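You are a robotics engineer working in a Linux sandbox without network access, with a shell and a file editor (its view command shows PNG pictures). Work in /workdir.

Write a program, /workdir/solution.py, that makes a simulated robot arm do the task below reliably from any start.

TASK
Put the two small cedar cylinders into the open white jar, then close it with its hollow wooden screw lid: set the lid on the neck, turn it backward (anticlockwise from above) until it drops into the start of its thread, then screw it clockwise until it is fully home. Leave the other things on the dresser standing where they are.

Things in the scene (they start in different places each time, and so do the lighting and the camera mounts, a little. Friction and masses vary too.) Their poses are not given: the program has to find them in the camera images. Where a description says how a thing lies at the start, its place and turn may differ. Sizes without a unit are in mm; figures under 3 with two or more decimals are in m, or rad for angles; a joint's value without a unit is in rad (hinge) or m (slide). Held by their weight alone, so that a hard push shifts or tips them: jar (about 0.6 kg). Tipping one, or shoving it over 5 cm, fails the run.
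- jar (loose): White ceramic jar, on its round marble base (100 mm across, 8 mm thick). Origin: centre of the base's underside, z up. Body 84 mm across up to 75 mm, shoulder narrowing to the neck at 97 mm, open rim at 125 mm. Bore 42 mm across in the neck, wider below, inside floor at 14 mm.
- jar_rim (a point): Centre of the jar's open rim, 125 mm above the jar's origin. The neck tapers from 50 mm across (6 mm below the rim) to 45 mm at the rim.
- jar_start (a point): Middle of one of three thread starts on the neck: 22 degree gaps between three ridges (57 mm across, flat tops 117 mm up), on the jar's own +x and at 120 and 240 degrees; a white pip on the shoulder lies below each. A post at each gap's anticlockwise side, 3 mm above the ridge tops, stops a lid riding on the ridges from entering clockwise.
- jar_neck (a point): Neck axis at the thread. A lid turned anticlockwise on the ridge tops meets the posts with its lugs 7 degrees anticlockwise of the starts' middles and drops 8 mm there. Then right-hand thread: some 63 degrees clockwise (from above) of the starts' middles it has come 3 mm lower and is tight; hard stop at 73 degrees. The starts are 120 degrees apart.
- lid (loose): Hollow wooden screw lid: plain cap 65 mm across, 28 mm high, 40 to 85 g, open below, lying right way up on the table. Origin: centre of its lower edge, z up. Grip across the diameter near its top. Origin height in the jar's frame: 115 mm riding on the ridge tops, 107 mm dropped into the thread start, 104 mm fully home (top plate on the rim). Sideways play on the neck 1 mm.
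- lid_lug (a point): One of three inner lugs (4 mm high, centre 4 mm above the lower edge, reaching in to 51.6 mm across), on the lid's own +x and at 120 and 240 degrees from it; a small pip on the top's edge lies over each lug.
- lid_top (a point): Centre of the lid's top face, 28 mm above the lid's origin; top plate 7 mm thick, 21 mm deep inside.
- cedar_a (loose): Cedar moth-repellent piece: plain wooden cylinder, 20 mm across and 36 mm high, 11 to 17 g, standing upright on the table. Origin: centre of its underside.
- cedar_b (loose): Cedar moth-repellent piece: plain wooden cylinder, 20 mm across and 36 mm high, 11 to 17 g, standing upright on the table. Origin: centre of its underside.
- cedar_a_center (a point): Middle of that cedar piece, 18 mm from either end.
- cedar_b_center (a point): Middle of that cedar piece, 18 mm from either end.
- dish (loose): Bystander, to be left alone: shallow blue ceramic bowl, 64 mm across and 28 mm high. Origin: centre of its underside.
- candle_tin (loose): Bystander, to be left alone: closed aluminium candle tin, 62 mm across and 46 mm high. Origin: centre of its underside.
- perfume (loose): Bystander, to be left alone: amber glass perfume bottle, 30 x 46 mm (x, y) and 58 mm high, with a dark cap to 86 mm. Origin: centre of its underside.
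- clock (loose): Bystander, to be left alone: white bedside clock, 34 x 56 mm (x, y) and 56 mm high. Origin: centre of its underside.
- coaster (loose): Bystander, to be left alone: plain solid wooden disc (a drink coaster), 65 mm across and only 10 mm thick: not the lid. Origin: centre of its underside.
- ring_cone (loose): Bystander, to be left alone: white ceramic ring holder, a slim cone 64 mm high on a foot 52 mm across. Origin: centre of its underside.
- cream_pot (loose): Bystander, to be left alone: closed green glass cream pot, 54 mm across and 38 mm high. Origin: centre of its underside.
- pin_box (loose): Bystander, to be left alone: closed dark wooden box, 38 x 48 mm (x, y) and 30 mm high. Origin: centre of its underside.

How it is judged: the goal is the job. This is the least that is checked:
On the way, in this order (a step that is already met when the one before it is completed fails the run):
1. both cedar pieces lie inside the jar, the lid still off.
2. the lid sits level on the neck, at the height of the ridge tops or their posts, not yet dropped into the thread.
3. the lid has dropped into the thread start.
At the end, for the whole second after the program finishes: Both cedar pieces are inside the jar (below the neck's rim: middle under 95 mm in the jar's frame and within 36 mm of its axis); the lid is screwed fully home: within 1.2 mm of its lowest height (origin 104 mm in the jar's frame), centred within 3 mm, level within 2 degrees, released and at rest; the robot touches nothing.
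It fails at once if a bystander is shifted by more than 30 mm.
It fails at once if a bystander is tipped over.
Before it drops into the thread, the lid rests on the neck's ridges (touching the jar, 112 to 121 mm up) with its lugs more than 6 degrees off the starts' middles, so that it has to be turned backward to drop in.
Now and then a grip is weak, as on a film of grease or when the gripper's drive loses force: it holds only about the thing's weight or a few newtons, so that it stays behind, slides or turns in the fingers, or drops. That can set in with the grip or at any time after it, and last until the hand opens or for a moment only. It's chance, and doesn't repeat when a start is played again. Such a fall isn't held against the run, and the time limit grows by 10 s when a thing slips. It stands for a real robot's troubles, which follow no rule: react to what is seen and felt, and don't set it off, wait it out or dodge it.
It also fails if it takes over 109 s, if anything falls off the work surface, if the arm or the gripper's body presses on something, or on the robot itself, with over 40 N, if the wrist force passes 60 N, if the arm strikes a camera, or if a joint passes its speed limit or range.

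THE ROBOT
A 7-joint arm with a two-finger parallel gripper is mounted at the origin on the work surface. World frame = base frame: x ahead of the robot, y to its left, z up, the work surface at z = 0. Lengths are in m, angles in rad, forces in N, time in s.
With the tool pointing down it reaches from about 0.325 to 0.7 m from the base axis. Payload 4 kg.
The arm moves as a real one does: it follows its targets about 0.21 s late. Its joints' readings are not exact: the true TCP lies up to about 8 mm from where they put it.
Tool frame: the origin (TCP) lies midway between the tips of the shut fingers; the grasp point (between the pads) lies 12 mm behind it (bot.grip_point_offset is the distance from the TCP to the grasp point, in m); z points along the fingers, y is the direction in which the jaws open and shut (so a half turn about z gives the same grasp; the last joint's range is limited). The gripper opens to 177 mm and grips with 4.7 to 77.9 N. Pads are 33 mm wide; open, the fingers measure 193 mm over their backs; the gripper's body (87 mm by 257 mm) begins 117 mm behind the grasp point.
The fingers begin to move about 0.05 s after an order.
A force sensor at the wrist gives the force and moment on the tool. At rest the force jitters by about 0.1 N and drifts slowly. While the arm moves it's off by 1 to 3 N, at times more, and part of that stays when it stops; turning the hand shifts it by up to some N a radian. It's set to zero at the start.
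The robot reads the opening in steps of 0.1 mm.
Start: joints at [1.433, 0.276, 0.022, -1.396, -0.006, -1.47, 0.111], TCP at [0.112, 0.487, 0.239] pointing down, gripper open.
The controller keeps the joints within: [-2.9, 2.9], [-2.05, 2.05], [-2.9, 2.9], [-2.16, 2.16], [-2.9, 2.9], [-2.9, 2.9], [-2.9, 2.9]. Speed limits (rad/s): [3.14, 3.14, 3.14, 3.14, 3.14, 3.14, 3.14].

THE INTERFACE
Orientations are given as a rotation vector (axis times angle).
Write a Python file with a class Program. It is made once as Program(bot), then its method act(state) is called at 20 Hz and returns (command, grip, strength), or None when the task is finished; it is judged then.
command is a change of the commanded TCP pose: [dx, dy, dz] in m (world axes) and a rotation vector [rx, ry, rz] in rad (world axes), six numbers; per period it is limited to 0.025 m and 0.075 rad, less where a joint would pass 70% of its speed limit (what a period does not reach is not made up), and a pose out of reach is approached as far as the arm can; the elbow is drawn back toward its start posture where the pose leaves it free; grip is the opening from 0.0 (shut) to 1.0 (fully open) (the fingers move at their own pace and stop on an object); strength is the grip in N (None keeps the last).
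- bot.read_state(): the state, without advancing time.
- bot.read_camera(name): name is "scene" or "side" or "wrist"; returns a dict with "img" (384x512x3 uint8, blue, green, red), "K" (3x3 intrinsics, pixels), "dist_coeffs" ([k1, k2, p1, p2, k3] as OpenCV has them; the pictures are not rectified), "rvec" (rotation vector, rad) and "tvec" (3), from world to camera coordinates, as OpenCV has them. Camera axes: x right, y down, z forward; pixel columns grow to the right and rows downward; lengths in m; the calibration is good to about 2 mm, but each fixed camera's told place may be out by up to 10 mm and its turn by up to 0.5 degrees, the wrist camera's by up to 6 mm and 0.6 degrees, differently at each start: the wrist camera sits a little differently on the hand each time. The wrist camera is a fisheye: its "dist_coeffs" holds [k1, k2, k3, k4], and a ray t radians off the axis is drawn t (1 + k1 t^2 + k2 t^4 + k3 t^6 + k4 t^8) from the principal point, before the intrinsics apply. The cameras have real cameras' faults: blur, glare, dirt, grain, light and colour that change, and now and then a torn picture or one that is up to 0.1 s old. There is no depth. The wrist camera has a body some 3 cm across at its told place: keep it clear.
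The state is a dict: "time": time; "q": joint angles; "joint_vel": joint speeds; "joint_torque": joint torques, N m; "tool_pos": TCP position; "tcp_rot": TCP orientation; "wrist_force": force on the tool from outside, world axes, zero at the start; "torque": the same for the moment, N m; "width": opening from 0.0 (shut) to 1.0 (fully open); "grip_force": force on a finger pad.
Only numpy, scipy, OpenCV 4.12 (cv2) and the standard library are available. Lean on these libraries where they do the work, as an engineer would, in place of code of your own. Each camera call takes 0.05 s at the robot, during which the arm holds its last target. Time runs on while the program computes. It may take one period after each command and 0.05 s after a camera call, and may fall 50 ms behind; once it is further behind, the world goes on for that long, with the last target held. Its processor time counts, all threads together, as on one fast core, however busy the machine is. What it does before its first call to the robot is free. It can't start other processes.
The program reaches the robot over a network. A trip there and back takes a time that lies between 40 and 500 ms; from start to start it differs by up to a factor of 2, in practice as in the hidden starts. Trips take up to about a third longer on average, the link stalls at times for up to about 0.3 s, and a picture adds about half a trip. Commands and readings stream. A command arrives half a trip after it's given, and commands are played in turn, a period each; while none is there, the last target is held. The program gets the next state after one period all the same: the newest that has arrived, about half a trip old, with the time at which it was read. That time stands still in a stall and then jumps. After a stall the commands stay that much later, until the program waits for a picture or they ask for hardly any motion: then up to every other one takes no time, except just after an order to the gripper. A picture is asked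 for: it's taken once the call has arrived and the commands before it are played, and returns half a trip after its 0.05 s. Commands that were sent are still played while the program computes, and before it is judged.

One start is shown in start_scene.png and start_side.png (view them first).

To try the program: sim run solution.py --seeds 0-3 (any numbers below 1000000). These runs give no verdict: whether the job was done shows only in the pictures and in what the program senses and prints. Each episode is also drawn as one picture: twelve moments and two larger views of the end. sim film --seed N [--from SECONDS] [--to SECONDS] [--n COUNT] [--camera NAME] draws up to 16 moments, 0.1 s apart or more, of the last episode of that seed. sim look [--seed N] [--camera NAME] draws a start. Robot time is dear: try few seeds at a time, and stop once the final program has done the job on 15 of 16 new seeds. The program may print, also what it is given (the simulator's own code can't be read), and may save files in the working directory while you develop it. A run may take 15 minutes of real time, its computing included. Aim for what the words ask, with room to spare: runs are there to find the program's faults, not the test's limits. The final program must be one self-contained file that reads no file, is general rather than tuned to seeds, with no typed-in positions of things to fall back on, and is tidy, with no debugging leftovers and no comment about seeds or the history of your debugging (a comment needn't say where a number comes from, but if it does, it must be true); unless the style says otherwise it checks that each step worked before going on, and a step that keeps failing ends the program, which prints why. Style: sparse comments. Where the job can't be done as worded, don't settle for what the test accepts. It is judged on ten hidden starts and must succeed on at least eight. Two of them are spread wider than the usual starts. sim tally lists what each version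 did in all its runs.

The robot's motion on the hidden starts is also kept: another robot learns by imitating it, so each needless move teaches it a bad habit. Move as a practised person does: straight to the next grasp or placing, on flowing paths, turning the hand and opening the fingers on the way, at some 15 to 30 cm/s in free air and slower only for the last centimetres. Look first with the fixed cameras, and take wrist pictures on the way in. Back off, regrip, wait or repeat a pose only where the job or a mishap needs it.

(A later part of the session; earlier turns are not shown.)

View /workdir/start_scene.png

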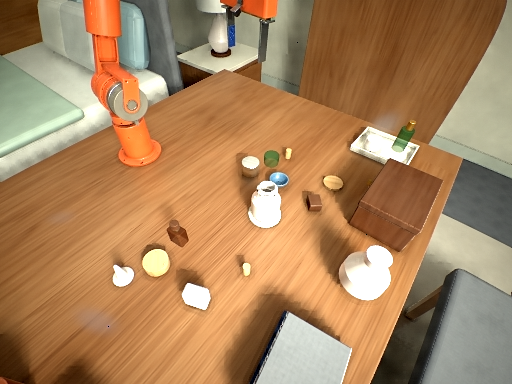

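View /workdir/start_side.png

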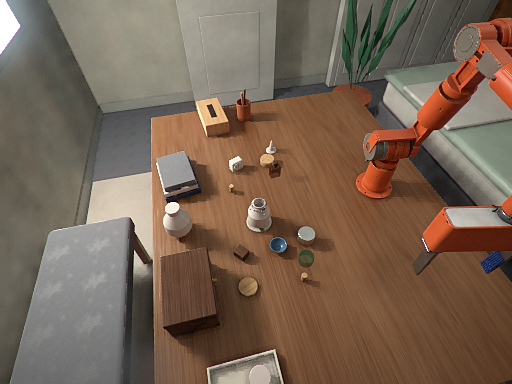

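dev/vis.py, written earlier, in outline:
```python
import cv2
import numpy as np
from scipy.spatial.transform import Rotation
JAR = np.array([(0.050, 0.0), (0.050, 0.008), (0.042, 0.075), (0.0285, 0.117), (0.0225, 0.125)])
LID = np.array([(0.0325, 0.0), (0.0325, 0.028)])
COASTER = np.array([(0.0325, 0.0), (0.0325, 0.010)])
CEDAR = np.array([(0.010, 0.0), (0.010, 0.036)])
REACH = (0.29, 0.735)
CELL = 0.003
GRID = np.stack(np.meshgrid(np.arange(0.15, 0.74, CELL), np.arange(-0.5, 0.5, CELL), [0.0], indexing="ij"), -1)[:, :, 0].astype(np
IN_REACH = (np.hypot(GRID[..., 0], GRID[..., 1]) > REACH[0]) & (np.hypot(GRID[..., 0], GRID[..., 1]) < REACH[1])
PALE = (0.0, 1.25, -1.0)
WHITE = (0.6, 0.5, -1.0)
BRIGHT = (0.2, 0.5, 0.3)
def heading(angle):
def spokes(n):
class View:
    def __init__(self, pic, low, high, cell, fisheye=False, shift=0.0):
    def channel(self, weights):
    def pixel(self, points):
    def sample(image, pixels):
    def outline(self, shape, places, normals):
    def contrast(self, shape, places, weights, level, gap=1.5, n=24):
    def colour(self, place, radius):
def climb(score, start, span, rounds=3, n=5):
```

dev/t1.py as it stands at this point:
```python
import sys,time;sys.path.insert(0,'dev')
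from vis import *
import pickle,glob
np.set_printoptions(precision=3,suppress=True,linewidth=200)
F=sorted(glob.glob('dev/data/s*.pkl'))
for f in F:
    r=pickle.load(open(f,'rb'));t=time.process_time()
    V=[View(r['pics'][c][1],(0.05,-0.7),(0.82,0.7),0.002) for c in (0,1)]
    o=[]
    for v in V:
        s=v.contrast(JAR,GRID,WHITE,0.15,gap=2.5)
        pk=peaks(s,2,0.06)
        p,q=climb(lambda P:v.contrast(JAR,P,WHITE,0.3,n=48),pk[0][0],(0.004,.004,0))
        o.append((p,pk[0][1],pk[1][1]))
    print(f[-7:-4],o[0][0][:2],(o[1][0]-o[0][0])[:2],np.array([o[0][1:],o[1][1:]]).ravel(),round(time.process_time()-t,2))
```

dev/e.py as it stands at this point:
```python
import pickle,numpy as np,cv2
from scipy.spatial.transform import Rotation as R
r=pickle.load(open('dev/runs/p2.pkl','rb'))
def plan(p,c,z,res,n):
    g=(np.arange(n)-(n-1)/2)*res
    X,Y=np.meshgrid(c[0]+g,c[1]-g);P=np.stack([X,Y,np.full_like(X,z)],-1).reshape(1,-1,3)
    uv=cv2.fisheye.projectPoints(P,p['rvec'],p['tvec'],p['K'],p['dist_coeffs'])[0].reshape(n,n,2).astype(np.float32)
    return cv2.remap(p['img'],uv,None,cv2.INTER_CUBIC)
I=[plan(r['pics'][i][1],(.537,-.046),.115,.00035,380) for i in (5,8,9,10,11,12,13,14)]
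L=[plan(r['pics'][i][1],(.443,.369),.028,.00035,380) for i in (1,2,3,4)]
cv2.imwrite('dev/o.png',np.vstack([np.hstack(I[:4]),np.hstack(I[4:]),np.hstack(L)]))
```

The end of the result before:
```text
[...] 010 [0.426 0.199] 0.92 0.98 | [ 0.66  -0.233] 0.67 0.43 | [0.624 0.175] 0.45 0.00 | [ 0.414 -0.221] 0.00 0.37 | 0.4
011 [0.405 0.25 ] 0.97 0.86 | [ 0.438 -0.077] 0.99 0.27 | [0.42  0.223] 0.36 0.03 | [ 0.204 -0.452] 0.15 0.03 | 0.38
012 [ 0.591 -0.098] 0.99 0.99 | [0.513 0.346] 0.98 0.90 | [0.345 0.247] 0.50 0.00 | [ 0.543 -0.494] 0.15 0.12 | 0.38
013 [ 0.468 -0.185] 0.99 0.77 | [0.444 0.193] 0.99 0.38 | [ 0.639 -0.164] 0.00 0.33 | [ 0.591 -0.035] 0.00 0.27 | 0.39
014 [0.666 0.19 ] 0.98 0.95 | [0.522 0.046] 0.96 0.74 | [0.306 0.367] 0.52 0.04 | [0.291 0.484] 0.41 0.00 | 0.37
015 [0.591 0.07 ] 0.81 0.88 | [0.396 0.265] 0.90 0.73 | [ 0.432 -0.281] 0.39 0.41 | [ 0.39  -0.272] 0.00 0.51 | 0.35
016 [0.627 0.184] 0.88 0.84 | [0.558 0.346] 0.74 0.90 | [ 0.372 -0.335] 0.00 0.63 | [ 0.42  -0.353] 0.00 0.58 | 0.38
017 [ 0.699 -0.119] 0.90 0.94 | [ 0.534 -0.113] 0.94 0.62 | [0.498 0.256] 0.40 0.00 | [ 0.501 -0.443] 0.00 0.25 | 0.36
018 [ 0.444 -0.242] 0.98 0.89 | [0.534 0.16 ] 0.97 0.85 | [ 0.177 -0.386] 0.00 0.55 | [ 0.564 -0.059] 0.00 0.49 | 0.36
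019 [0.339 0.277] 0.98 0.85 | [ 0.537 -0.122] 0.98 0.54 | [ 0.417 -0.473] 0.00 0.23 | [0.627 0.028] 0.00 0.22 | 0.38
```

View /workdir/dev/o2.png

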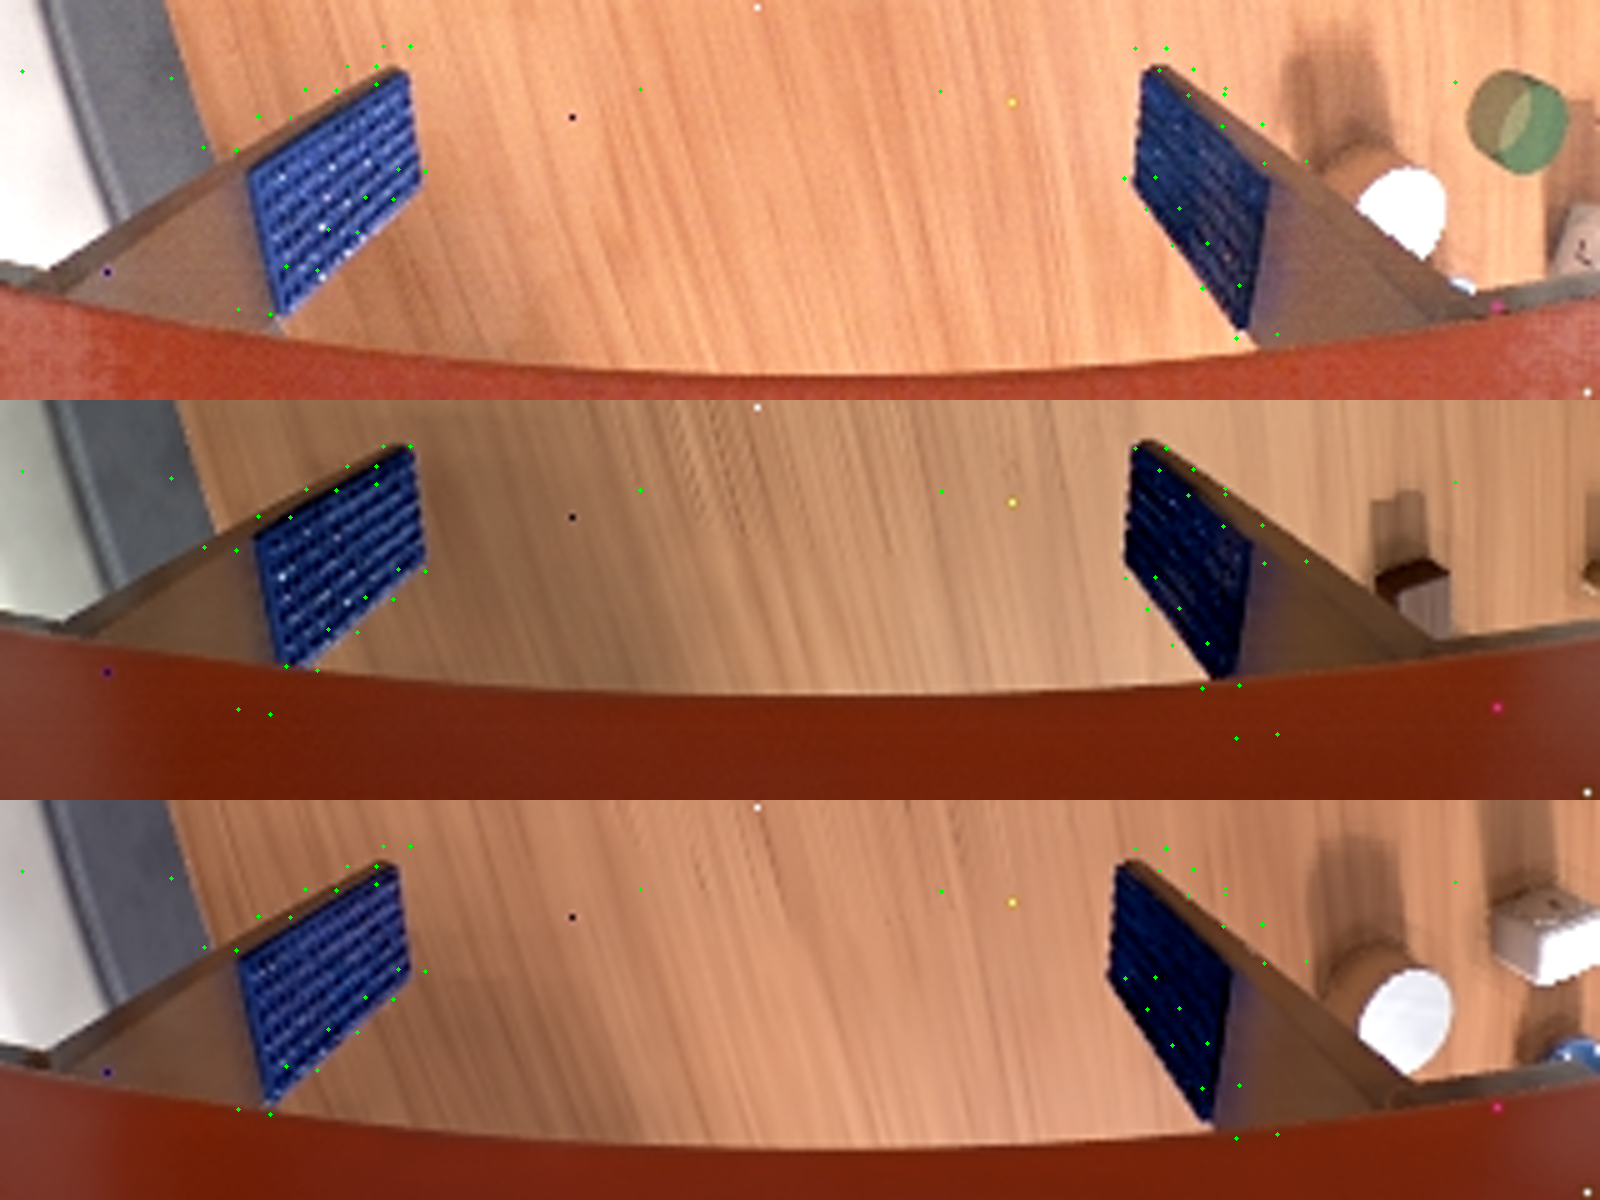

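```bash
cd /workdir; cat > dev/t4.py <<'E'
import sys,time;sys.path.insert(0,'dev')
from vis import *
import pickle,glob
np.set_printoptions(precision=2,suppress=True,linewidth=200)
F=sorted(glob.glob('dev/data/s*.pkl'))
def edges(g,w):
    a,b,t0,t1,y0=g; E=[]
    s=np.linspace(0.1,0.9,10)[:,None]
    for sy in (-1,1):
        y=w/2+y0
        A=np.array([[a,y+t0,0],[-a,y,0],[-a,y,0]])*[1,sy,1]
        B=np.array([[b,y+t1,-.05],[-b,y,-.05],[a,y,0]])*[1,sy,1]
        for k in range(3): E.append((A[k]+s*(B[k]-A[k]),A[k],B[k],np.array([0,sy*y,-.025])))
    return E
def prep(v,Rt,pos,g,w):
    P=[];N=[]
    for pts,A,B,mid in edges(g,w):
        a,b,m=v.pixel(np.array([A,B,mid])@Rt.T+pos)
        n=np.array([-(b-a)[1],(b-a)[0]]);n/=np.linalg.norm(n);n*=np.sign(n@(a-m))
        P.append(pts);N.append(np.tile(n,(len(pts),1)))
    return np.vstack(P),np.vstack(N).astype(np.float32)
def score(v,Rt,pos,P,N,D):
    px=v.pixel((P[None]-D[:,None])@Rt.T+pos)
    return np.tanh((v.sample(v.red,px+1.5*N)-v.sample(v.red,px-1.5*N))/v.lev).mean(-1)
data=[]
for f in F:
    _,p,st=pickle.load(open(f,'rb'))['pics'][2]
    pos=st['tool_pos'];Rt=Rotation.from_rotvec(st['tcp_rot']).as_matrix()
    v=View(p,pos[:2]-.4,pos[:2]+.3,0.0016,True)
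    v.red=cv2.GaussianBlur(v.img[...,2].astype(np.float32),(0,0),1.0);v.lev=np.median(v.red)*.8
    data.append((v,Rt,pos))
g=np.array([.014,.017,.005,.008,0])
for it in range(4):
    Ds=[climb(lambda D:score(*d,*prep(*d,g,.177),D),(0,0,0),(.009,.009,.009),5,9) for d in data]
    D=np.array([d[0] for d in Ds]);print(D.mean(0)*1e3,D.std(0)*1e3,np.mean([d[1] for d in Ds]))
    from scipy.optimize import minimize
    r=minimize(lambda x:-np.mean([score(*d,*prep(*d,np.r_[x*1e-3,0],.177),dd[None])[0] for d,dd in zip(data,D)]),g[:4]*1e3,method='Powell',options=dict(xtol=.02,ftol=1e-4))
    g=np.r_[r.x*1e-3,0];print(g*1e3)
print(np.c_[D*1e3,[d[1] for d in Ds]])
r=pickle.load(open('dev/runs/p2.pkl','rb'))
_,p0,st=r['pics'][0]
Rt0=Rotation.from_rotvec(st['tcp_rot']).as_matrix();Rc=Rotation.from_rotvec(p0['rvec']).as_matrix()
M=Rc@Rt0; tt=Rc@st['tool_pos']+p0['tvec']
for _,p,st in r['pics']:
    Rc=Rotation.from_rotvec(p['rvec']).as_matrix();Rt=Rc.T@M;pos=Rc.T@(tt-p['tvec'])
    cell=0.0016*(pos[2]+.22)/.46
    v=View(p,pos[:2]-.3,pos[:2]+.3,cell,True);v.red=cv2.GaussianBlur(v.img[...,2].astype(np.float32),(0,0),1.0);v.lev=np.median(v.red)*.8
    d=(v,Rt,pos);a,b=climb(lambda D:score(*d,*prep(*d,g,.177*st['width']),D),(0,0,0),(.009,.009,.009),5,9);print(a*1e3,b,st['width'])
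E
python3 dev/t4.py
```

```text
[-0.02  0.51  3.54] [2.38 2.38 2.49] 0.6205077067017555
[15.2  15.43  5.83  7.9   0.  ]
[-0.01  0.49  3.58] [2.39 2.36 2.53] 0.657764658331871
[15.2  15.43  5.83  7.91  0.  ]
[-0.01  0.5   3.57] [2.39 2.35 2.52] 0.6578141361474991
[15.2  15.43  5.83  7.91  0.  ]
[-0.01  0.5   3.57] [2.39 2.35 2.52] 0.6578159958124161
[15.2  15.43  5.83  7.91  0.  ]
[[ 2.25 -1.2   4.5   0.52]
 [ 1.62  3.87  3.52  0.67]
 [-1.27  0.42  5.34  0.66]
 [ 3.09 -0.84  1.41  0.55]
 [-0.21  1.2   4.08  0.63]
 [-2.25  0.   -1.62  0.66]
 [-0.21 -1.62  6.96  0.58]
 [-5.34 -1.2   0.    0.81]
 [-1.2  -2.46  3.87  0.64]
 [ 2.25  4.08 -0.21  0.61]
 [ 0.42  2.04  3.3   0.59]
 [ 3.66 -2.25 -0.42  0.71]
 [-2.67  1.05  6.33  0.71]
 [-1.05 -3.3   4.92  0.74]
 [ 1.41 -0.84  3.52  0.71]
 [-1.05  5.7   6.75  0.69]
 [ 2.46  0.84  5.27  0.66]
 [ 2.46 -0.42  6.12  0.69]
 [-4.29  1.2   5.77  0.63]
 [-0.21  3.66  2.04  0.67]]
[-0.98  5.7   6.96] 0.5909297466278076 0.9999098083427284
[-1.48  5.91  7.03] 0.5406250357627869 0.4999549041713642
[-1.69  5.91  7.24] 0.5605421662330627 0.4999549041713642
[-1.48  5.91  7.45] 0.5506100058555603 0.4999549041713642
[-1.69  5.91  7.03] 0.5689145922660828 0.4999549041713642
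[0.   7.38 1.97] 0.4688732922077179 0.2499774520856821
[0.   7.38 2.39] 0.6056864261627197 0.2499774520856821
[0.   7.38 1.76] 0.6559686064720154 0.2499774520856821
[-1.05  6.75  3.73] 0.528139054775238 0.2499774520856821
[-0.21  7.17  2.67] 0.5785696506500244 0.2499774520856821
[-0.63  6.96  2.25] 0.5867132544517517 0.2499774520856821
[-0.63  6.96  4.92] 0.5757787227630615 0.2499774520856821
[0.21 7.38 0.98] 0.5514172911643982 0.2499774520856821
[0.21 7.38 0.98] 0.5374470353126526 0.2499774520856821
[  6.61   5.34 -15.33] 0.2703091502189636 0.0025704622322435177
[  5.98   5.13 -15.33] 0.26654723286628723 0.0025704622322435177
```

```bash
cd /workdir; cat > solution.py <<'E'
"""Put two cedar pieces into the jar and screw its lid on."""
import cv2
import numpy as np
from scipy.spatial.transform import Rotation

cv2.setNumThreads(1)

DT = 0.05
DEG = np.pi / 180
THIRD = 120 * DEG
UP = np.array([0.0, 0.0, 1.0])

# Outlines as stacks of level circles: (radius, height).
JAR = np.array([(0.050, 0.0), (0.050, 0.008), (0.042, 0.075), (0.0285, 0.117), (0.0225, 0.125)])
JAR_BORE = np.array([(0.021, 0.125)])
LID_TOP = np.array([(0.0325, 0.028)])
CEDAR = np.array([(0.010, 0.0), (0.010, 0.036)])
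CEDAR_TOP = CEDAR[1:]
CEDAR_LYING = np.array([(0.018, 0.0), (0.018, 0.018)])
JAR_PIP = (0.036, 0.087)
LID_PIP = (0.0275, 0.029)
RIM_Z, RIDGE_Z, START_Z, HOME_Z = 0.125, 0.115, 0.107, 0.104

FULL_OPEN = 0.177
CEDAR_OPEN, LID_OPEN = 0.044, 0.087
CEDAR_GRIP_Z, LYING_GRIP_Z, LID_GRIP_Z = 0.018, 0.005, 0.012
LOOK_Z, TRAVEL_Z = 0.10, 0.17
TRIES = 5

CELL = 0.003
GRID = np.float32(np.stack(np.meshgrid(np.arange(0.15, 0.74, CELL), np.arange(-0.5, 0.5, CELL), [0.0],
                                       indexing="ij"), -1)[:, :, 0])
IN_REACH = np.abs(np.linalg.norm(GRID, axis=-1) - 0.52) < 0.22

# Weights on log (blue, green, red).
PALE = (0.0, 1.4, -1.0)
WHITE = (0.6, 0.5, -1.0)
BRIGHT = (0.2, 0.5, 0.3)


class Failure(Exception):
    """The job cannot go on."""


class Slip(Exception):
    """The thing is no longer in the fingers."""


def wrap(angle, period=2 * np.pi):
    return (angle + period / 2) % period - period / 2


def heading(angle):
    angle = np.asarray(angle)
    return np.stack([np.cos(angle), np.sin(angle), np.zeros_like(angle)], -1)


def spokes(n):
    return np.float32(heading(np.arange(n) * 2 * np.pi / n))


def azimuth(p):
    return np.arctan2(p[1], p[0])


def at(p, z):
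    return np.array([p[0], p[1], z])


def apart(p, q):
    return np.linalg.norm(np.subtract(p, q)[..., :2], axis=-1)


def pointing_down(yaw):
    return Rotation.from_euler("xz", [np.pi, yaw])


def matrix(rotvec):
    return Rotation.from_rotvec(rotvec).as_matrix()


def climb(score, start, span, rounds=4, first=5):
    """Coarse-to-fine grid search for the best score near start."""
    best, span, n = np.array(start, float), np.array(span, float), first
    for _ in range(rounds):
        axes = [np.linspace(-s, s, n if s else 1) for s in span]
        trial = best + np.stack(np.meshgrid(*axes), -1).reshape(-1, len(span))
        value = score(trial)
        best = trial[value.argmax()]
        span, n = span * min(0.5, 3 / (n - 1)), 5
    return best, float(value.max())


def peaks(score, count, spacing, stride=1):
    grid = GRID[::stride, ::stride]
    score, found = np.where(IN_REACH[::stride, ::stride], score, -np.inf), []
    for _ in range(count):
        i = np.unravel_index(score.argmax(), score.shape)
        found.append((grid[i].astype(float), float(score[i])))
        score[apart(grid, grid[i]) < spacing] = -np.inf
    return found


def spread(score, cells):
    return cv2.dilate(score, cv2.getStructuringElement(cv2.MORPH_ELLIPSE, (cells, cells)))


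def sample(image, pixels):
    flat = np.ascontiguousarray(pixels, np.float32).reshape(-1, pixels.shape[-2], 2)
    parts = [cv2.remap(image, flat[i:i + 30000], None, cv2.INTER_LINEAR) for i in range(0, len(flat), 30000)]
    return np.concatenate(parts).reshape(pixels.shape[:-1] + image.shape[2:])


class View:
    """A picture redrawn as if its camera looked straight down, so that level circles stay circles."""

    def __init__(self, pic, eye, focal, centre, size, lens):
        self.eye, self.focal, self.centre = eye, focal, np.float32(centre)
        nadir = np.array([[focal, 0, -centre[0]], [0, focal, -centre[1]], [0, 0, -1]])
        u, v = lens.initUndistortRectifyMap(pic["K"], pic["dist_coeffs"], nadir @ matrix(pic["rvec"]).T,
                                            np.eye(3), size, cv2.CV_32FC1)
        img = pic["img"]
        around = np.uint8([[1, 1, 1], [1, 0, 1], [1, 1, 1]])
        img = np.clip(img, cv2.erode(img, around), cv2.dilate(img, around))  # removes stuck pixels
        self.img = cv2.remap(img, u, v, cv2.INTER_CUBIC, borderMode=cv2.BORDER_REPLICATE)
        self.seen = np.float32((u > 1) & (v > 1) & (u < img.shape[1] - 2) & (v < img.shape[0] - 2))
        self.log = np.log(cv2.GaussianBlur(np.float32(self.img), (0, 0), 1.0) + 20)
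        self.cache = {}

    def channel(self, weights):
        if weights not in self.cache:
            self.cache[weights] = self.log @ np.float32(weights)
        return self.cache[weights]

    def table(self):
        """Log colour that the bare table would have at each pixel."""
        if "table" not in self.cache:
            small = cv2.resize(self.img, None, fx=1 / 8, fy=1 / 8, interpolation=cv2.INTER_AREA)
            seen = cv2.resize(self.seen, small.shape[1::-1], interpolation=cv2.INTER_AREA) > 0.9
            small[~seen] = np.median(small[seen], 0)
            bare = cv2.resize(cv2.medianBlur(small, 13), self.img.shape[1::-1])
            self.cache["table"] = np.log(np.float32(bare) + 20)
        return self.cache["table"]

    def pixel(self, points):
        rel = np.asarray(points, np.float32) - np.float32(self.eye)
        return rel[..., :2] * (np.float32(-self.focal) / rel[..., 2:]) + self.centre

    def hide(self, points, margin=2):
        hull = np.int32(np.round(cv2.convexHull(self.pixel(points))))
        cv2.fillConvexPoly(self.seen, hull, 0)
        cv2.polylines(self.seen, [hull], True, 0, 2 * margin)

    def outline(self, shape, places, normals):
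        best = reach = None
        for radius, height in np.float32(shape):
            middle = np.float32(places + height * UP)
            scale = np.float32(self.focal) / (np.float32(self.eye[2]) - middle[..., None, 2:])
            ring = self.pixel(middle)[..., None, :] + radius * scale * normals
            out = ring[..., 0] * normals[:, 0] + ring[..., 1] * normals[:, 1]
            if best is None:
                best, reach = ring, out
            else:
                best, reach = np.where((out > reach)[..., None], ring, best), np.maximum(out, reach)
        return best

    def step(self, edge, normals, weights, level, gap):
        """From -1 to 1: how well the inner side of an edge stands out from the outer side."""
        image, seen = self.channel(weights), sample(self.seen, edge)
        rise = sample(image, edge - gap * normals) - sample(image, edge + gap * normals)
        return (np.tanh(rise / level) * seen).sum(-1) / np.maximum(seen.sum(-1), 0.5 * seen.shape[-1])

    def contrast(self, shape, places, weights, level, gap=1.5, n=24):
        normals = spokes(n)[:, :2]
        return self.step(self.outline(shape, places, normals), normals, weights, level, gap)

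    def colour(self, middle, radius):
        """Median log colour of a level disc, and that of the table around it."""
        pixels = self.pixel(middle + np.concatenate([spokes(12) * radius * k for k in (0.3, 0.6, 0.9)]))
        return np.median(sample(self.log, pixels), 0), np.median(sample(self.table(), pixels), 0)

    def speck(self, shape, places, touching):
        """From 0 to 1: evidence for a small piece of pale wood with bare table around it."""
        pale = (self.log - self.table()) @ np.float32(PALE)
        top = self.pixel(places + shape[-1, 1] * UP)
        colour = sample(cv2.GaussianBlur(self.log, (0, 0), 1.5), top)
        rel = colour - sample(self.table(), top)
        ring = np.sort(sample(pale, self.outline(shape + (0.008, 0), places, spokes(16)[:, :2])), -1)
        rise = rel @ np.float32(PALE) - ring[..., -1 - touching] - np.maximum(ring[..., -3 - touching], 0)
        blue, green, red = np.moveaxis(colour, -1, 0)
        wooden = (np.clip((green - blue) / 0.16, 0.2, 1) * np.clip((red - green) / 0.06 + 1, 0, 1)
                  * np.clip(rel[..., 1] / 0.08, 0, 1))
        return wooden * np.tanh(np.maximum(rise, 0) / 0.2) * sample(self.seen, top)

    def clutter(self, points):
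        """From 0 to 1: how unlike the table the picture is along the rays through the points."""
        pixels = self.pixel(points)
        blue, green, red = np.moveaxis(sample(self.log, pixels) - sample(self.table(), pixels), -1, 0)
        return np.clip(np.maximum.reduce([(green - red) / 0.1, green / 0.3, -green / 0.6]) - 0.4, 0, 1)


def camera_place(pic):
    return -matrix(pic["rvec"]).T @ pic["tvec"]


def fixed_view(pic, shift):
    eye, cell = camera_place(pic) + shift, 0.002
    return View(pic, eye, eye[2] / cell, (eye[:2] - (0.05, -0.7)) / cell, (385, 700), cv2)


def solid(shape, place):
    return np.concatenate([place + radius * spokes(16) + height * UP for radius, height in shape])


class WristCamera:
    """Knows where the camera sits on the hand, and makes views with the hand masked out."""

    def __init__(self, pic, state):
        turn = matrix(pic["rvec"])
        self.turn = turn @ matrix(state["tcp_rot"])
        self.tcp = turn @ state["tool_pos"] + pic["tvec"]
        self.error = np.zeros(3)

    def view(self, pic, opening):
        back = matrix(pic["rvec"]).T
        axes, tcp = back @ self.turn, back @ (self.tcp - pic["tvec"])
        view = View(pic, camera_place(pic) + axes @ self.error, 260, (280, 280), (560, 560), cv2.fisheye)
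        view.axes, view.tcp = axes, tcp
        body = [(x, y, z) for x in (-0.15, 0.047) for y in (-0.135, 0.135) for z in (-0.125, -0.2)]
        view.hide(np.array(body) @ axes.T + tcp)
        for side in (-1, 1):
            finger = [(x * half, side * (opening / 2 + y * thick), z) for x in (-1, 1) for y in (0, 1)
                      for half, thick, z in ((0.0155, 0.006, -0.002), (0.018, 0.014, -0.13))]
            view.hide(np.array(finger) @ axes.T + tcp)
        return view

    def calibrate(self, pic, opening):
        """Find the mount's error from the outline of the open fingers."""
        view = self.view(pic, opening)
        red = cv2.GaussianBlur(np.float32(view.img[..., 2]), (0, 0), 1.0)
        level = 0.8 * np.median(red[view.seen > 0])
        corners = np.array([(0.0154, 0.0079, -0.0535), (0.0152, 0.0058, -0.0035), (0.0152, 0, -0.0035),
                            (-0.0152, 0, -0.0035), (-0.0154, 0, -0.0535)]) + (0, opening / 2, 0)
        points, normals = [], []
        for side in (-1, 1):
            finger = corners * (1, side, 1)
            pixels = view.pixel(finger @ view.axes.T + view.tcp)
            for i in (0, 2, 3):
                dx, dy = pixels[i + 1] - pixels[i]
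                normal = np.array([-dy, dx]) / np.hypot(dx, dy)
                normals += [normal * np.sign(normal @ (pixels[i] - pixels.mean(0)))] * 10
                points += list(np.linspace(finger[i], finger[i + 1], 12)[1:-1])
        points, normals = np.array(points), 1.5 * np.array(normals)

        def score(errors):
            edge = view.pixel((points - errors[:, None]) @ view.axes.T + view.tcp)
            return np.tanh((sample(red, edge + normals) - sample(red, edge - normals)) / level).mean(-1)

        error, fit = climb(score, (0, 0, 0), (0.009, 0.009, 0.009), 5, 9)
        if fit > 0.4:
            self.error += error
        return fit > 0.4


def spot_jar(view):
    place, _ = peaks(view.contrast(JAR, GRID[::2, ::2], WHITE, 0.15, 2.5), 1, 0.0, 2)[0]
    score = view.contrast(JAR, place[None], WHITE, 0.15, 2.5)[0]
    return climb(lambda p: view.contrast(JAR, p, WHITE, 0.3, n=48), place, (0.006, 0.006, 0))[0], score


def is_wood(view, middle, radius):
    (blue, green, red), table = view.colour(middle, radius)
    return green - blue > 0.11 and red - green > -0.03 and green > table[1]


def spot_discs(views):
    """Wooden discs in the two fixed views, the likeliest lid first. Parallax tells it from the coaster."""
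    score = sum(spread(v.contrast(LID_TOP, GRID[::2, ::2], PALE, 0.15, 2.0, 16), 5) for v in views)
    discs = []
    for place, _ in peaks(score, 8, 0.05, 2):
        fits = [climb(lambda p: v.contrast(LID_TOP, p, PALE, 0.2, n=36), place, (0.02, 0.02, 0), 3, 11)
                for v in views]
        (a, fit_a), (b, fit_b) = fits
        if max(fit_a, fit_b) > 0.5 and any(is_wood(v, p + 0.028 * UP, 0.026) for v, (p, _) in zip(views, fits)):
            clear = min(fit_a, fit_b) > 0.3
            miss = min(apart(a, b), 0.03) if clear else 0.013
            discs.append((max(fit_a, fit_b) - miss / 0.02, (a + b) / 2 if clear else a if fit_a > fit_b else b))
    return [place for _, place in sorted(discs, key=lambda d: -d[0])]


def spot_cedars(views, taken, fallen):
    """Likely places of cedar pieces, best first; taken lists (place, radius) where none can be."""
    total = 0
    for view in views:
        score = view.speck(CEDAR, GRID, 1)
        if fallen:
            score = np.maximum(score, view.speck(CEDAR_LYING, GRID, 4))
        total = total + spread(score, 7) + 0.1 * score
    for place, radius in taken:
        total[apart(GRID, place) < radius] = 0
    return [place for place, score in peaks(total, 4, 0.035) if score > 0.5]


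def height_prior(places, height, sigma):
    return -0.02 * ((places[:, 2] - height) / sigma) ** 2


def fit_jar(view, guess, span):
    start, _ = climb(lambda p: view.contrast(JAR, p, WHITE, 0.2, 2.5, 36), guess, (span, span, 0), 2, 15)

    def score(p):
        return (view.contrast(JAR, p, WHITE, 0.5, n=72) - 0.5 * view.contrast(JAR_BORE, p, BRIGHT, 0.3, 1.2, 48)
                + height_prior(p, 0, 0.004))

    return climb(score, start, (0.002, 0.002, 0.004))


def fit_lid(view, guess, span, height_span):
    def score(p):
        return view.contrast(LID_TOP, p, PALE, 0.35, n=64)

    start, _ = climb(lambda p: view.contrast(LID_TOP, p, PALE, 0.2, 2.5), guess, (span, span, 0), 1, 21)
    return climb(score, start, (0.003, 0.003, height_span), 5, 7)


def lying_outline(view, poses):
    along, across = heading(poses[:, 3])[:, None], heading(poses[:, 3] + np.pi / 2)[:, None]
    spots = np.array([(a, 0.010 * s, 0, s) for s in (-1, 1) for a in np.linspace(-0.015, 0.015, 7)]
                     + [(0.018 * s, b, s, 0) for s in (-1, 1) for b in np.linspace(-0.006, 0.006, 4)]).T[..., None]
    edge = view.pixel(poses[:, None, :3] + spots[0] * along + spots[1] * across + 0.012 * UP)
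    return view.step(edge, (spots[2] * along + spots[3] * across)[..., :2], PALE, 0.3, 2.0)


def fit_cedar(view, guess, span, fallen):
    """Place of the cedar piece near guess and, if it lies on its side, its direction. None if there is none."""
    near = guess + np.stack(np.meshgrid(*[np.arange(-span, span, 0.002)] * 2, [0.0]), -1)[:, :, 0]
    nearness = 1 - 0.3 * (apart(near, guess) / span) ** 2
    found = []
    score = view.speck(CEDAR, near, 1) * nearness
    if score.max() > 0.3:
        start = near.reshape(-1, 3)[score.argmax()]
        place, fit = climb(lambda p: view.contrast(CEDAR_TOP, p, PALE, 0.3, 2.0), start, (0.008, 0.008, 0), 4, 9)
        found.append((fit, place, None))
    score = view.speck(CEDAR_LYING, near, 4) * nearness
    if fallen and score.max() > 0.3:
        start = np.r_[near.reshape(-1, 3)[score.argmax()], 0]
        pose, fit = climb(lambda p: lying_outline(view, p), start, (0.014, 0.014, 0, np.pi / 2), 4, 13)
        found.append((fit, pose[:3], pose[3]))
    fit, place, direction = max(found, key=lambda f: f[0], default=(0, None, None))
    return (place, direction) if fit > 0.35 else None


ANGLES = np.arange(0, 360, 2) * DEG


def pip_evidence(view, place, pip, visible=1.0):
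    """For each angle, folded to a third of a turn: how strongly a small bump shows on the pips' circle."""
    radii = pip[0] + np.linspace(-0.003, 0.003, 7)
    pixels = view.pixel(place + radii[:, None, None] * heading(ANGLES) + pip[1] * UP)
    strip = sample(view.channel(BRIGHT), pixels)
    seen = sample(view.seen, pixels).min(0) * visible
    return strip, seen


def lid_angle(view, place):
    return 0.0, 1.0


class Arm:
    """Smooth motion with the hand pointing down. Its moves are generators that yield one command a period."""

    def __init__(self, state):
        self.state = state
        self.opening, self.strength, self.held = FULL_OPEN, 20.0, None
        self.anchor()

    def anchor(self):
        """At rest, take the arm's reading as the commanded pose."""
        self.pos = np.array(self.state["tool_pos"])
        self.rot = Rotation.from_rotvec(self.state["tcp_rot"])
        self.yaw = azimuth(self.pos) + wrap(azimuth(self.rot.apply([1, 0, 0])) - azimuth(self.pos))

    @property
    def width(self):
        return self.state["width"] * FULL_OPEN

    @property
    def height(self):
        return self.state["tool_pos"][2]

    @property
    def read_yaw(self):
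        return self.yaw + wrap(azimuth(matrix(self.state["tcp_rot"])[:, 0]) - self.yaw)

    def step(self, pos, yaw):
        rot = pointing_down(yaw)
        command = np.r_[pos - self.pos, (rot * self.rot.inv()).as_rotvec()]
        self.pos, self.rot, self.yaw = np.array(pos), rot, yaw
        yield command, self.opening / FULL_OPEN, self.strength

    def hold(self, periods):
        for _ in range(periods):
            yield from self.step(self.pos, self.yaw)

    def check_grip(self):
        if self.held and self.width < self.held - 0.008:
            self.held = None
            raise Slip

    def glide(self, points, yaw=None, speed=0.28, turn=(0.0, 1.0), opening=None):
        """Follow the points with rounded corners, turning the hand over the given share of the way."""
        path = rounded([self.pos, *points])
        along = np.r_[0, np.cumsum(np.linalg.norm(np.diff(path, axis=0), axis=1))]
        first, swing = self.yaw, 0 if yaw is None else yaw - self.yaw
        seconds = max(along[-1] / speed, 1.5 * abs(swing) / (turn[1] - turn[0]) / 1.3, 2 * DT)
        pace = np.convolve(np.convolve(np.ones(int(np.ceil(seconds / DT))), np.ones(6)), np.ones(3))
        for share in np.cumsum(pace) / pace.sum():
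            pos = np.array([np.interp(share * along[-1], along, axis) for axis in path.T])
            u = np.clip((share - turn[0]) / (turn[1] - turn[0]), 0, 1)
            if opening and share > 0.3:
                self.opening = opening
            last = self.pos
            yield from self.step(pos, first + swing * u * u * (3 - 2 * u))
            try:
                self.check_grip()
            except Slip:
                rate = pos - last
                for k in (0.8, 0.6, 0.4, 0.2):
                    yield from self.step(self.pos + k * rate, self.yaw)
                raise

    def travel(self, goal, yaw, opening=None):
        """Up, across above everything on the table, and down to goal."""
        start, end = at(self.pos, max(self.pos[2], TRAVEL_Z)), at(goal, max(goal[2], TRAVEL_Z))
        if apart(start, end) < 0.03:
            yield from self.glide([goal], yaw, opening=opening)
            return
        line = np.linspace(start, end, 21)
        radii = np.linalg.norm(line[:, :2], axis=1)
        i = radii.argmin()
        bypass = [line[i] * (0.37 / radii[i], 0.37 / radii[i], 1)] if 2 < i < 18 and radii[i] < 0.34 else []
        legs = np.array([start[2] - self.pos[2], apart(start, end), end[2] - goal[2]])
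        turn = (0.4 * legs[0] / legs.sum(), 1 - 0.3 * legs[2] / legs.sum())
        yield from self.glide([start, *bypass, end, goal], yaw, turn=turn, opening=opening)

    def grasp(self, size, strength):
        """Close the fingers; True if they stop on something of the given size."""
        yield from self.hold(2)
        self.opening, self.strength = 0.0, strength
        for _ in range(30):
            before = self.state
            yield from self.hold(1)
            stopped = self.state["time"] > before["time"] and abs(self.state["width"] - before["width"]) < 0.002
            if stopped and (self.state["grip_force"] > 1 or self.width < size + 0.003):
                break
        self.held = size if abs(self.width - size) < 0.004 else None
        return self.held is not None

    def release(self, opening):
        self.held, self.opening = None, opening
        for _ in range(30):
            yield from self.hold(1)
            if self.width > opening - 0.012:
                break


def rounded(points, radius=0.06):
    points = [np.asarray(p, float) for p in points]
    points = points[:1] + [b for a, b in zip(points, points[1:]) if np.linalg.norm(b - a) > 1e-4]
    path, t = [points[0]], np.linspace(0, 1, 12)[:, None]
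    for i in range(1, len(points) - 1):
        corner, ends = points[i], []
        for j in (i - 1, i + 1):
            room = 1.0 if j in (0, len(points) - 1) else 0.5
            ends.append(corner + (points[j] - corner) * min(room, radius / np.linalg.norm(points[j] - corner)))
        path += list((1 - t) ** 2 * ends[0] + 2 * t * (1 - t) * corner + t ** 2 * ends[1])
    return np.array(path + [points[-1]])


class Program:
    def __init__(self, bot):
        self.bot = bot
        self.arm = None
        self.job = self.run()

    def act(self, state):
        self.arm = self.arm or Arm(state)
        self.arm.state = state
        try:
            return next(self.job, None)
        except Failure as why:
            print(f"Stopped: {why}")
            return None

    def run(self):
        self.survey()
        for _ in range(2):
            yield from self.store_cedar()
        yield from self.close_jar()

    def picture(self, name):
        pic = self.bot.read_camera(name)
        self.arm.state = self.bot.read_state()
        return pic

    def look(self, settle=3):
        yield from self.arm.hold(settle)
        pic = self.picture("wrist")
        return self.wrist.view(pic, self.arm.width)

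    def survey(self):
        for _ in range(TRIES):
            pic = self.picture("wrist")
            self.wrist = WristCamera(pic, self.arm.state)
            if self.wrist.calibrate(pic, self.arm.width):
                break
        else:
            raise Failure("the wrist camera does not show the fingers")
        for _ in range(TRIES):
            self.views = [fixed_view(self.picture(name), 0) for name in ("scene", "side")]
            (a, fit_a), (b, fit_b) = [spot_jar(view) for view in self.views]
            if apart(a, b) < 0.04 and max(fit_a, fit_b) > 0.7:
                break
        else:
            raise Failure("the fixed cameras do not agree on where the jar is")
        self.jar, self.shifts = (a + b) / 2, [(b - a) / 2, (a - b) / 2]
        for view, shift in zip(self.views, self.shifts):
            view.eye = view.eye + shift
            view.hide(solid(JAR, self.jar), 1)
        self.jar_views, self.refuted = [], []
        self.discs = spot_discs(self.views)
        self.cedars = sorted(spot_cedars(self.views, self.taken(), False)[:2], key=lambda p: apart(p, self.arm.pos))

    def taken(self):
        return [(self.jar, 0.056)] + [(p, 0.04) for p in self.discs[:2]] + [(p, 0.02) for p in self.refuted]

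    def grasp_yaw(self, place, opening, choices=None):
        """The hand's turn that keeps the fingers clear of the neighbours and is near its natural turn."""
        out = azimuth(place)
        yaws = out + np.arange(-85, 86, 5) * DEG if choices is None else np.array(choices)
        x, y = np.meshgrid(np.linspace(-0.024, 0.024, 9), opening / 2 + np.linspace(0, 0.018, 5))
        x, y = np.tile(x.ravel(), 2)[:, None], np.r_[y.ravel(), -y.ravel()][:, None]
        points = at(place, 0.025) + x * heading(yaws)[:, None] + y * heading(yaws + np.pi / 2)[:, None]
        crowding = np.minimum(*[view.clutter(points) for view in self.views]).mean(-1)
        to_jar = self.jar - place
        over_jar = (apart(self.jar, place) < 0.17) * np.clip(1.5 - np.abs(heading(yaws) @ to_jar) / 0.05, 0, 1)
        overhang = np.maximum(np.linalg.norm(place) + 0.13 * np.abs(np.sin(yaws - out)) - 0.76, 0)
        return yaws[np.argmin(12 * crowding + 0.5 * over_jar + 20 * overhang + 0.5 * np.abs(yaws - out))]

    def measure_jar(self, view):
        place, fit = fit_jar(view, at(self.jar, 0), 0.006 if self.jar_views else 0.028)
        print('jar', place.round(4), round(fit, 2))
        if fit > 0.5:
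            self.jar = place
            self.jar_views.append((view, place))
        return fit > 0.5

    def store_cedar(self):
        arm = self.arm
        guess = self.cedars.pop(0)
        yield from arm.travel(at(guess, LOOK_Z), self.grasp_yaw(guess, CEDAR_OPEN), CEDAR_OPEN)
        view = yield from self.look()
        arm.anchor()
        place, direction = fit_cedar(view, guess, 0.03, False)
        print('cedar', guess.round(4), place.round(4), arm.yaw - azimuth(place))
        yield from arm.glide([at(place, 0.055), at(place, CEDAR_GRIP_Z)], speed=0.16)
        ok = yield from arm.grasp(0.020, 15.0)
        arm.anchor()
        print(ok, arm.width)
        yield from arm.travel(at(self.jar, TRAVEL_Z), azimuth(self.jar) + arm.yaw - azimuth(place))
        view = yield from self.look()
        view.hide(solid(CEDAR, view.tcp - CEDAR_GRIP_Z * UP))
        self.measure_jar(view)
        yield from arm.glide([at(self.jar, 0.155), at(self.jar, RIM_Z + 0.008)], speed=0.1)
        yield from arm.hold(2)
        yield from arm.release(CEDAR_OPEN)
        view = yield from self.look(0)
        self.measure_jar(view)

    def close_jar(self):
        arm = self.arm
        guess = self.discs[0]
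        yield from arm.travel(at(guess, LOOK_Z), self.grasp_yaw(guess, LID_OPEN), LID_OPEN)
        view = yield from self.look()
        place, fit = fit_lid(view, guess, 0.03, 0.012)
        print('lid', guess.round(4), place.round(4), fit, arm.yaw - azimuth(place))
        self.lid = place
        yield from arm.glide([at(place, 0.05), at(place, LID_GRIP_Z)], speed=0.16)
        ok = yield from arm.grasp(0.065, 20.0)
        arm.anchor()
        print(ok, arm.width)
        yield from arm.travel(at(self.jar, 0.16), azimuth(self.jar))
        view = yield from self.look()
        place, fit = fit_lid(view, view.tcp - LID_GRIP_Z * UP, 0.01, 0.006)
        print('in hand', ((place - view.tcp) @ view.axes).round(4), fit)
        view.hide(solid([(0.0325, 0), (0.0325, 0.028)], place))
        self.measure_jar(view)
E
cat > dev/run.sh <<'E'
#!/bin/bash
# usage: dev/run.sh seeds [extra.py]  -- runs solution.py with a logging wrapper, one seed at a time
cd /workdir
for s in $1; do
 (cat solution.py; cat dev/wrap.py; [ -n "$2" ] && cat $2; echo "TAG='$s$3'") > dev/w_$s.py
done
echo $1 | tr ' ' '\n' | xargs -P 3 -I{} sh -c 'sim run dev/w_{}.py --seeds {} > dev/out_{}.txt 2>&1'
for s in $1; do grep -v "^1 run" dev/out_$s.txt; rm dev/w_$s.py; done
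E
chmod +x dev/run.sh
cat > dev/wrap.py <<'E'

import pickle, traceback
_P = Program
class Program(_P):
    def __init__(s, bot):
        s.rec = {'pics': [], 'st': []}
        super().__init__(bot)
    def picture(s, name):
        p = super().picture(name); s.rec['pics'].append((name, p, s.arm.state)); return p
    def act(s, st):
        try: c = super().act(st)
        except Exception:
            print(traceback.format_exc()[-900:]); c = None
        s.rec['st'].append(dict(st, cmd=s.arm.pos.copy(), yaw=s.arm.yaw, grip=s.arm.opening))
        if c is None:
            s.rec['jar'] = s.jar
            pickle.dump(s.rec, open(f'/workdir/dev/runs/r{TAG}.pkl', 'wb'))
        return c
E
time dev/run.sh "15 0 5"
```

```text
seed 15: ran (24.73 s, 0.38 s of it while the program computed)
  peaks (forces smoothed over 0.04 s; joint_speed as a share of its limit): {'wrist_N': 15.91, 'joint_speed': 0.21}
  printed:
    cedar [0.402 0.268 0.   ] [0.4    0.2688 0.    ] -0.009992633098849013
    True 0.019563788049605412
    jar [ 0.5304 -0.0351 -0.001 ] 0.93
    jar [ 0.5315 -0.0342 -0.0032] 0.81
    cedar [0.594 0.07  0.   ] [0.596  0.0776 0.    ] -0.010337659116388759
    True 0.019450045095828636
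    jar [ 0.5308 -0.0345 -0.0008] 0.91
    jar [ 0.5311 -0.0345 -0.001 ] 0.82
    lid [0.4408 0.3747 0.    ] [ 0.4344  0.3766 -0.015 ] 0.8138947486877441 -0.0095853989886866
    True 0.06415102593010147
    in hand [ 0.0007 -0.0008  0.0159] 0.15675826370716095
    jar [ 5.306e-01 -3.450e-02 -2.000e-04] 0.63
seed 15 drawn, picture: /workdir/pics/film_23_15.png
seed 0: ran (24.37 s, 0.37 s of it while the program computed)
  peaks (forces smoothed over 0.04 s; joint_speed as a share of its limit): {'wrist_N': 18.41, 'joint_speed': 0.24}
  printed:
    cedar [ 0.402 -0.131  0.   ] [ 0.4075 -0.1317  0.    ] -0.009769901501566203
    True 0.019563788049605412
    jar [ 0.6474  0.0984 -0.0018] 0.94
    jar [ 0.6478  0.0986 -0.0012] 0.92
    cedar [ 0.621 -0.161  0.   ] [ 0.6282 -0.155   0.    ] -0.01367081163764547
    True 0.019563788049605412
    jar [ 0.6474  0.0982 -0.0008] 0.95
    jar [ 0.6481  0.0985 -0.0008] 0.47
    lid [ 0.3913 -0.2247  0.    ] [ 0.3992 -0.2234 -0.0065] 0.7016102075576782 -0.5347557259287842
    True 0.06426476888387825
    in hand [-0.0039 -0.0005  0.0171] 0.2994616627693176
    jar [ 6.48e-01  9.88e-02 -5.00e-04] 0.59
seed 0 drawn, picture: /workdir/pics/film_24_0.png
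seed 5: ran (5.23 s, 0.42 s of it while the program computed)
  peaks (forces smoothed over 0.04 s; joint_speed as a share of its limit): {'wrist_N': 2.15, 'joint_speed': 0.16}
  printed:
    Traceback (most recent call last):
      File "/workdir/dev/w_5.py", line 608, in act
        try: c = super().act(st)
                 ~~~~~~~~~~~^^^^
      File "/workdir/dev/w_5.py", line 490, in act
        return next(self.job, None)
      File "/workdir/dev/w_5.py", line 498, in run
        yield from self.store_cedar()
      File "/workdir/dev/w_5.py", line 564, in store_cedar
        place, direction = fit_cedar(view, guess, 0.03, False)
        ^^^^^^^^^^^^^^^^
    TypeError: cannot unpack non-iterable NoneType object
seed 5 drawn, picture: /workdir/pics/film_22_5.png

real	1m20.735s
user	0m0.265s
sys	0m0.134s
```

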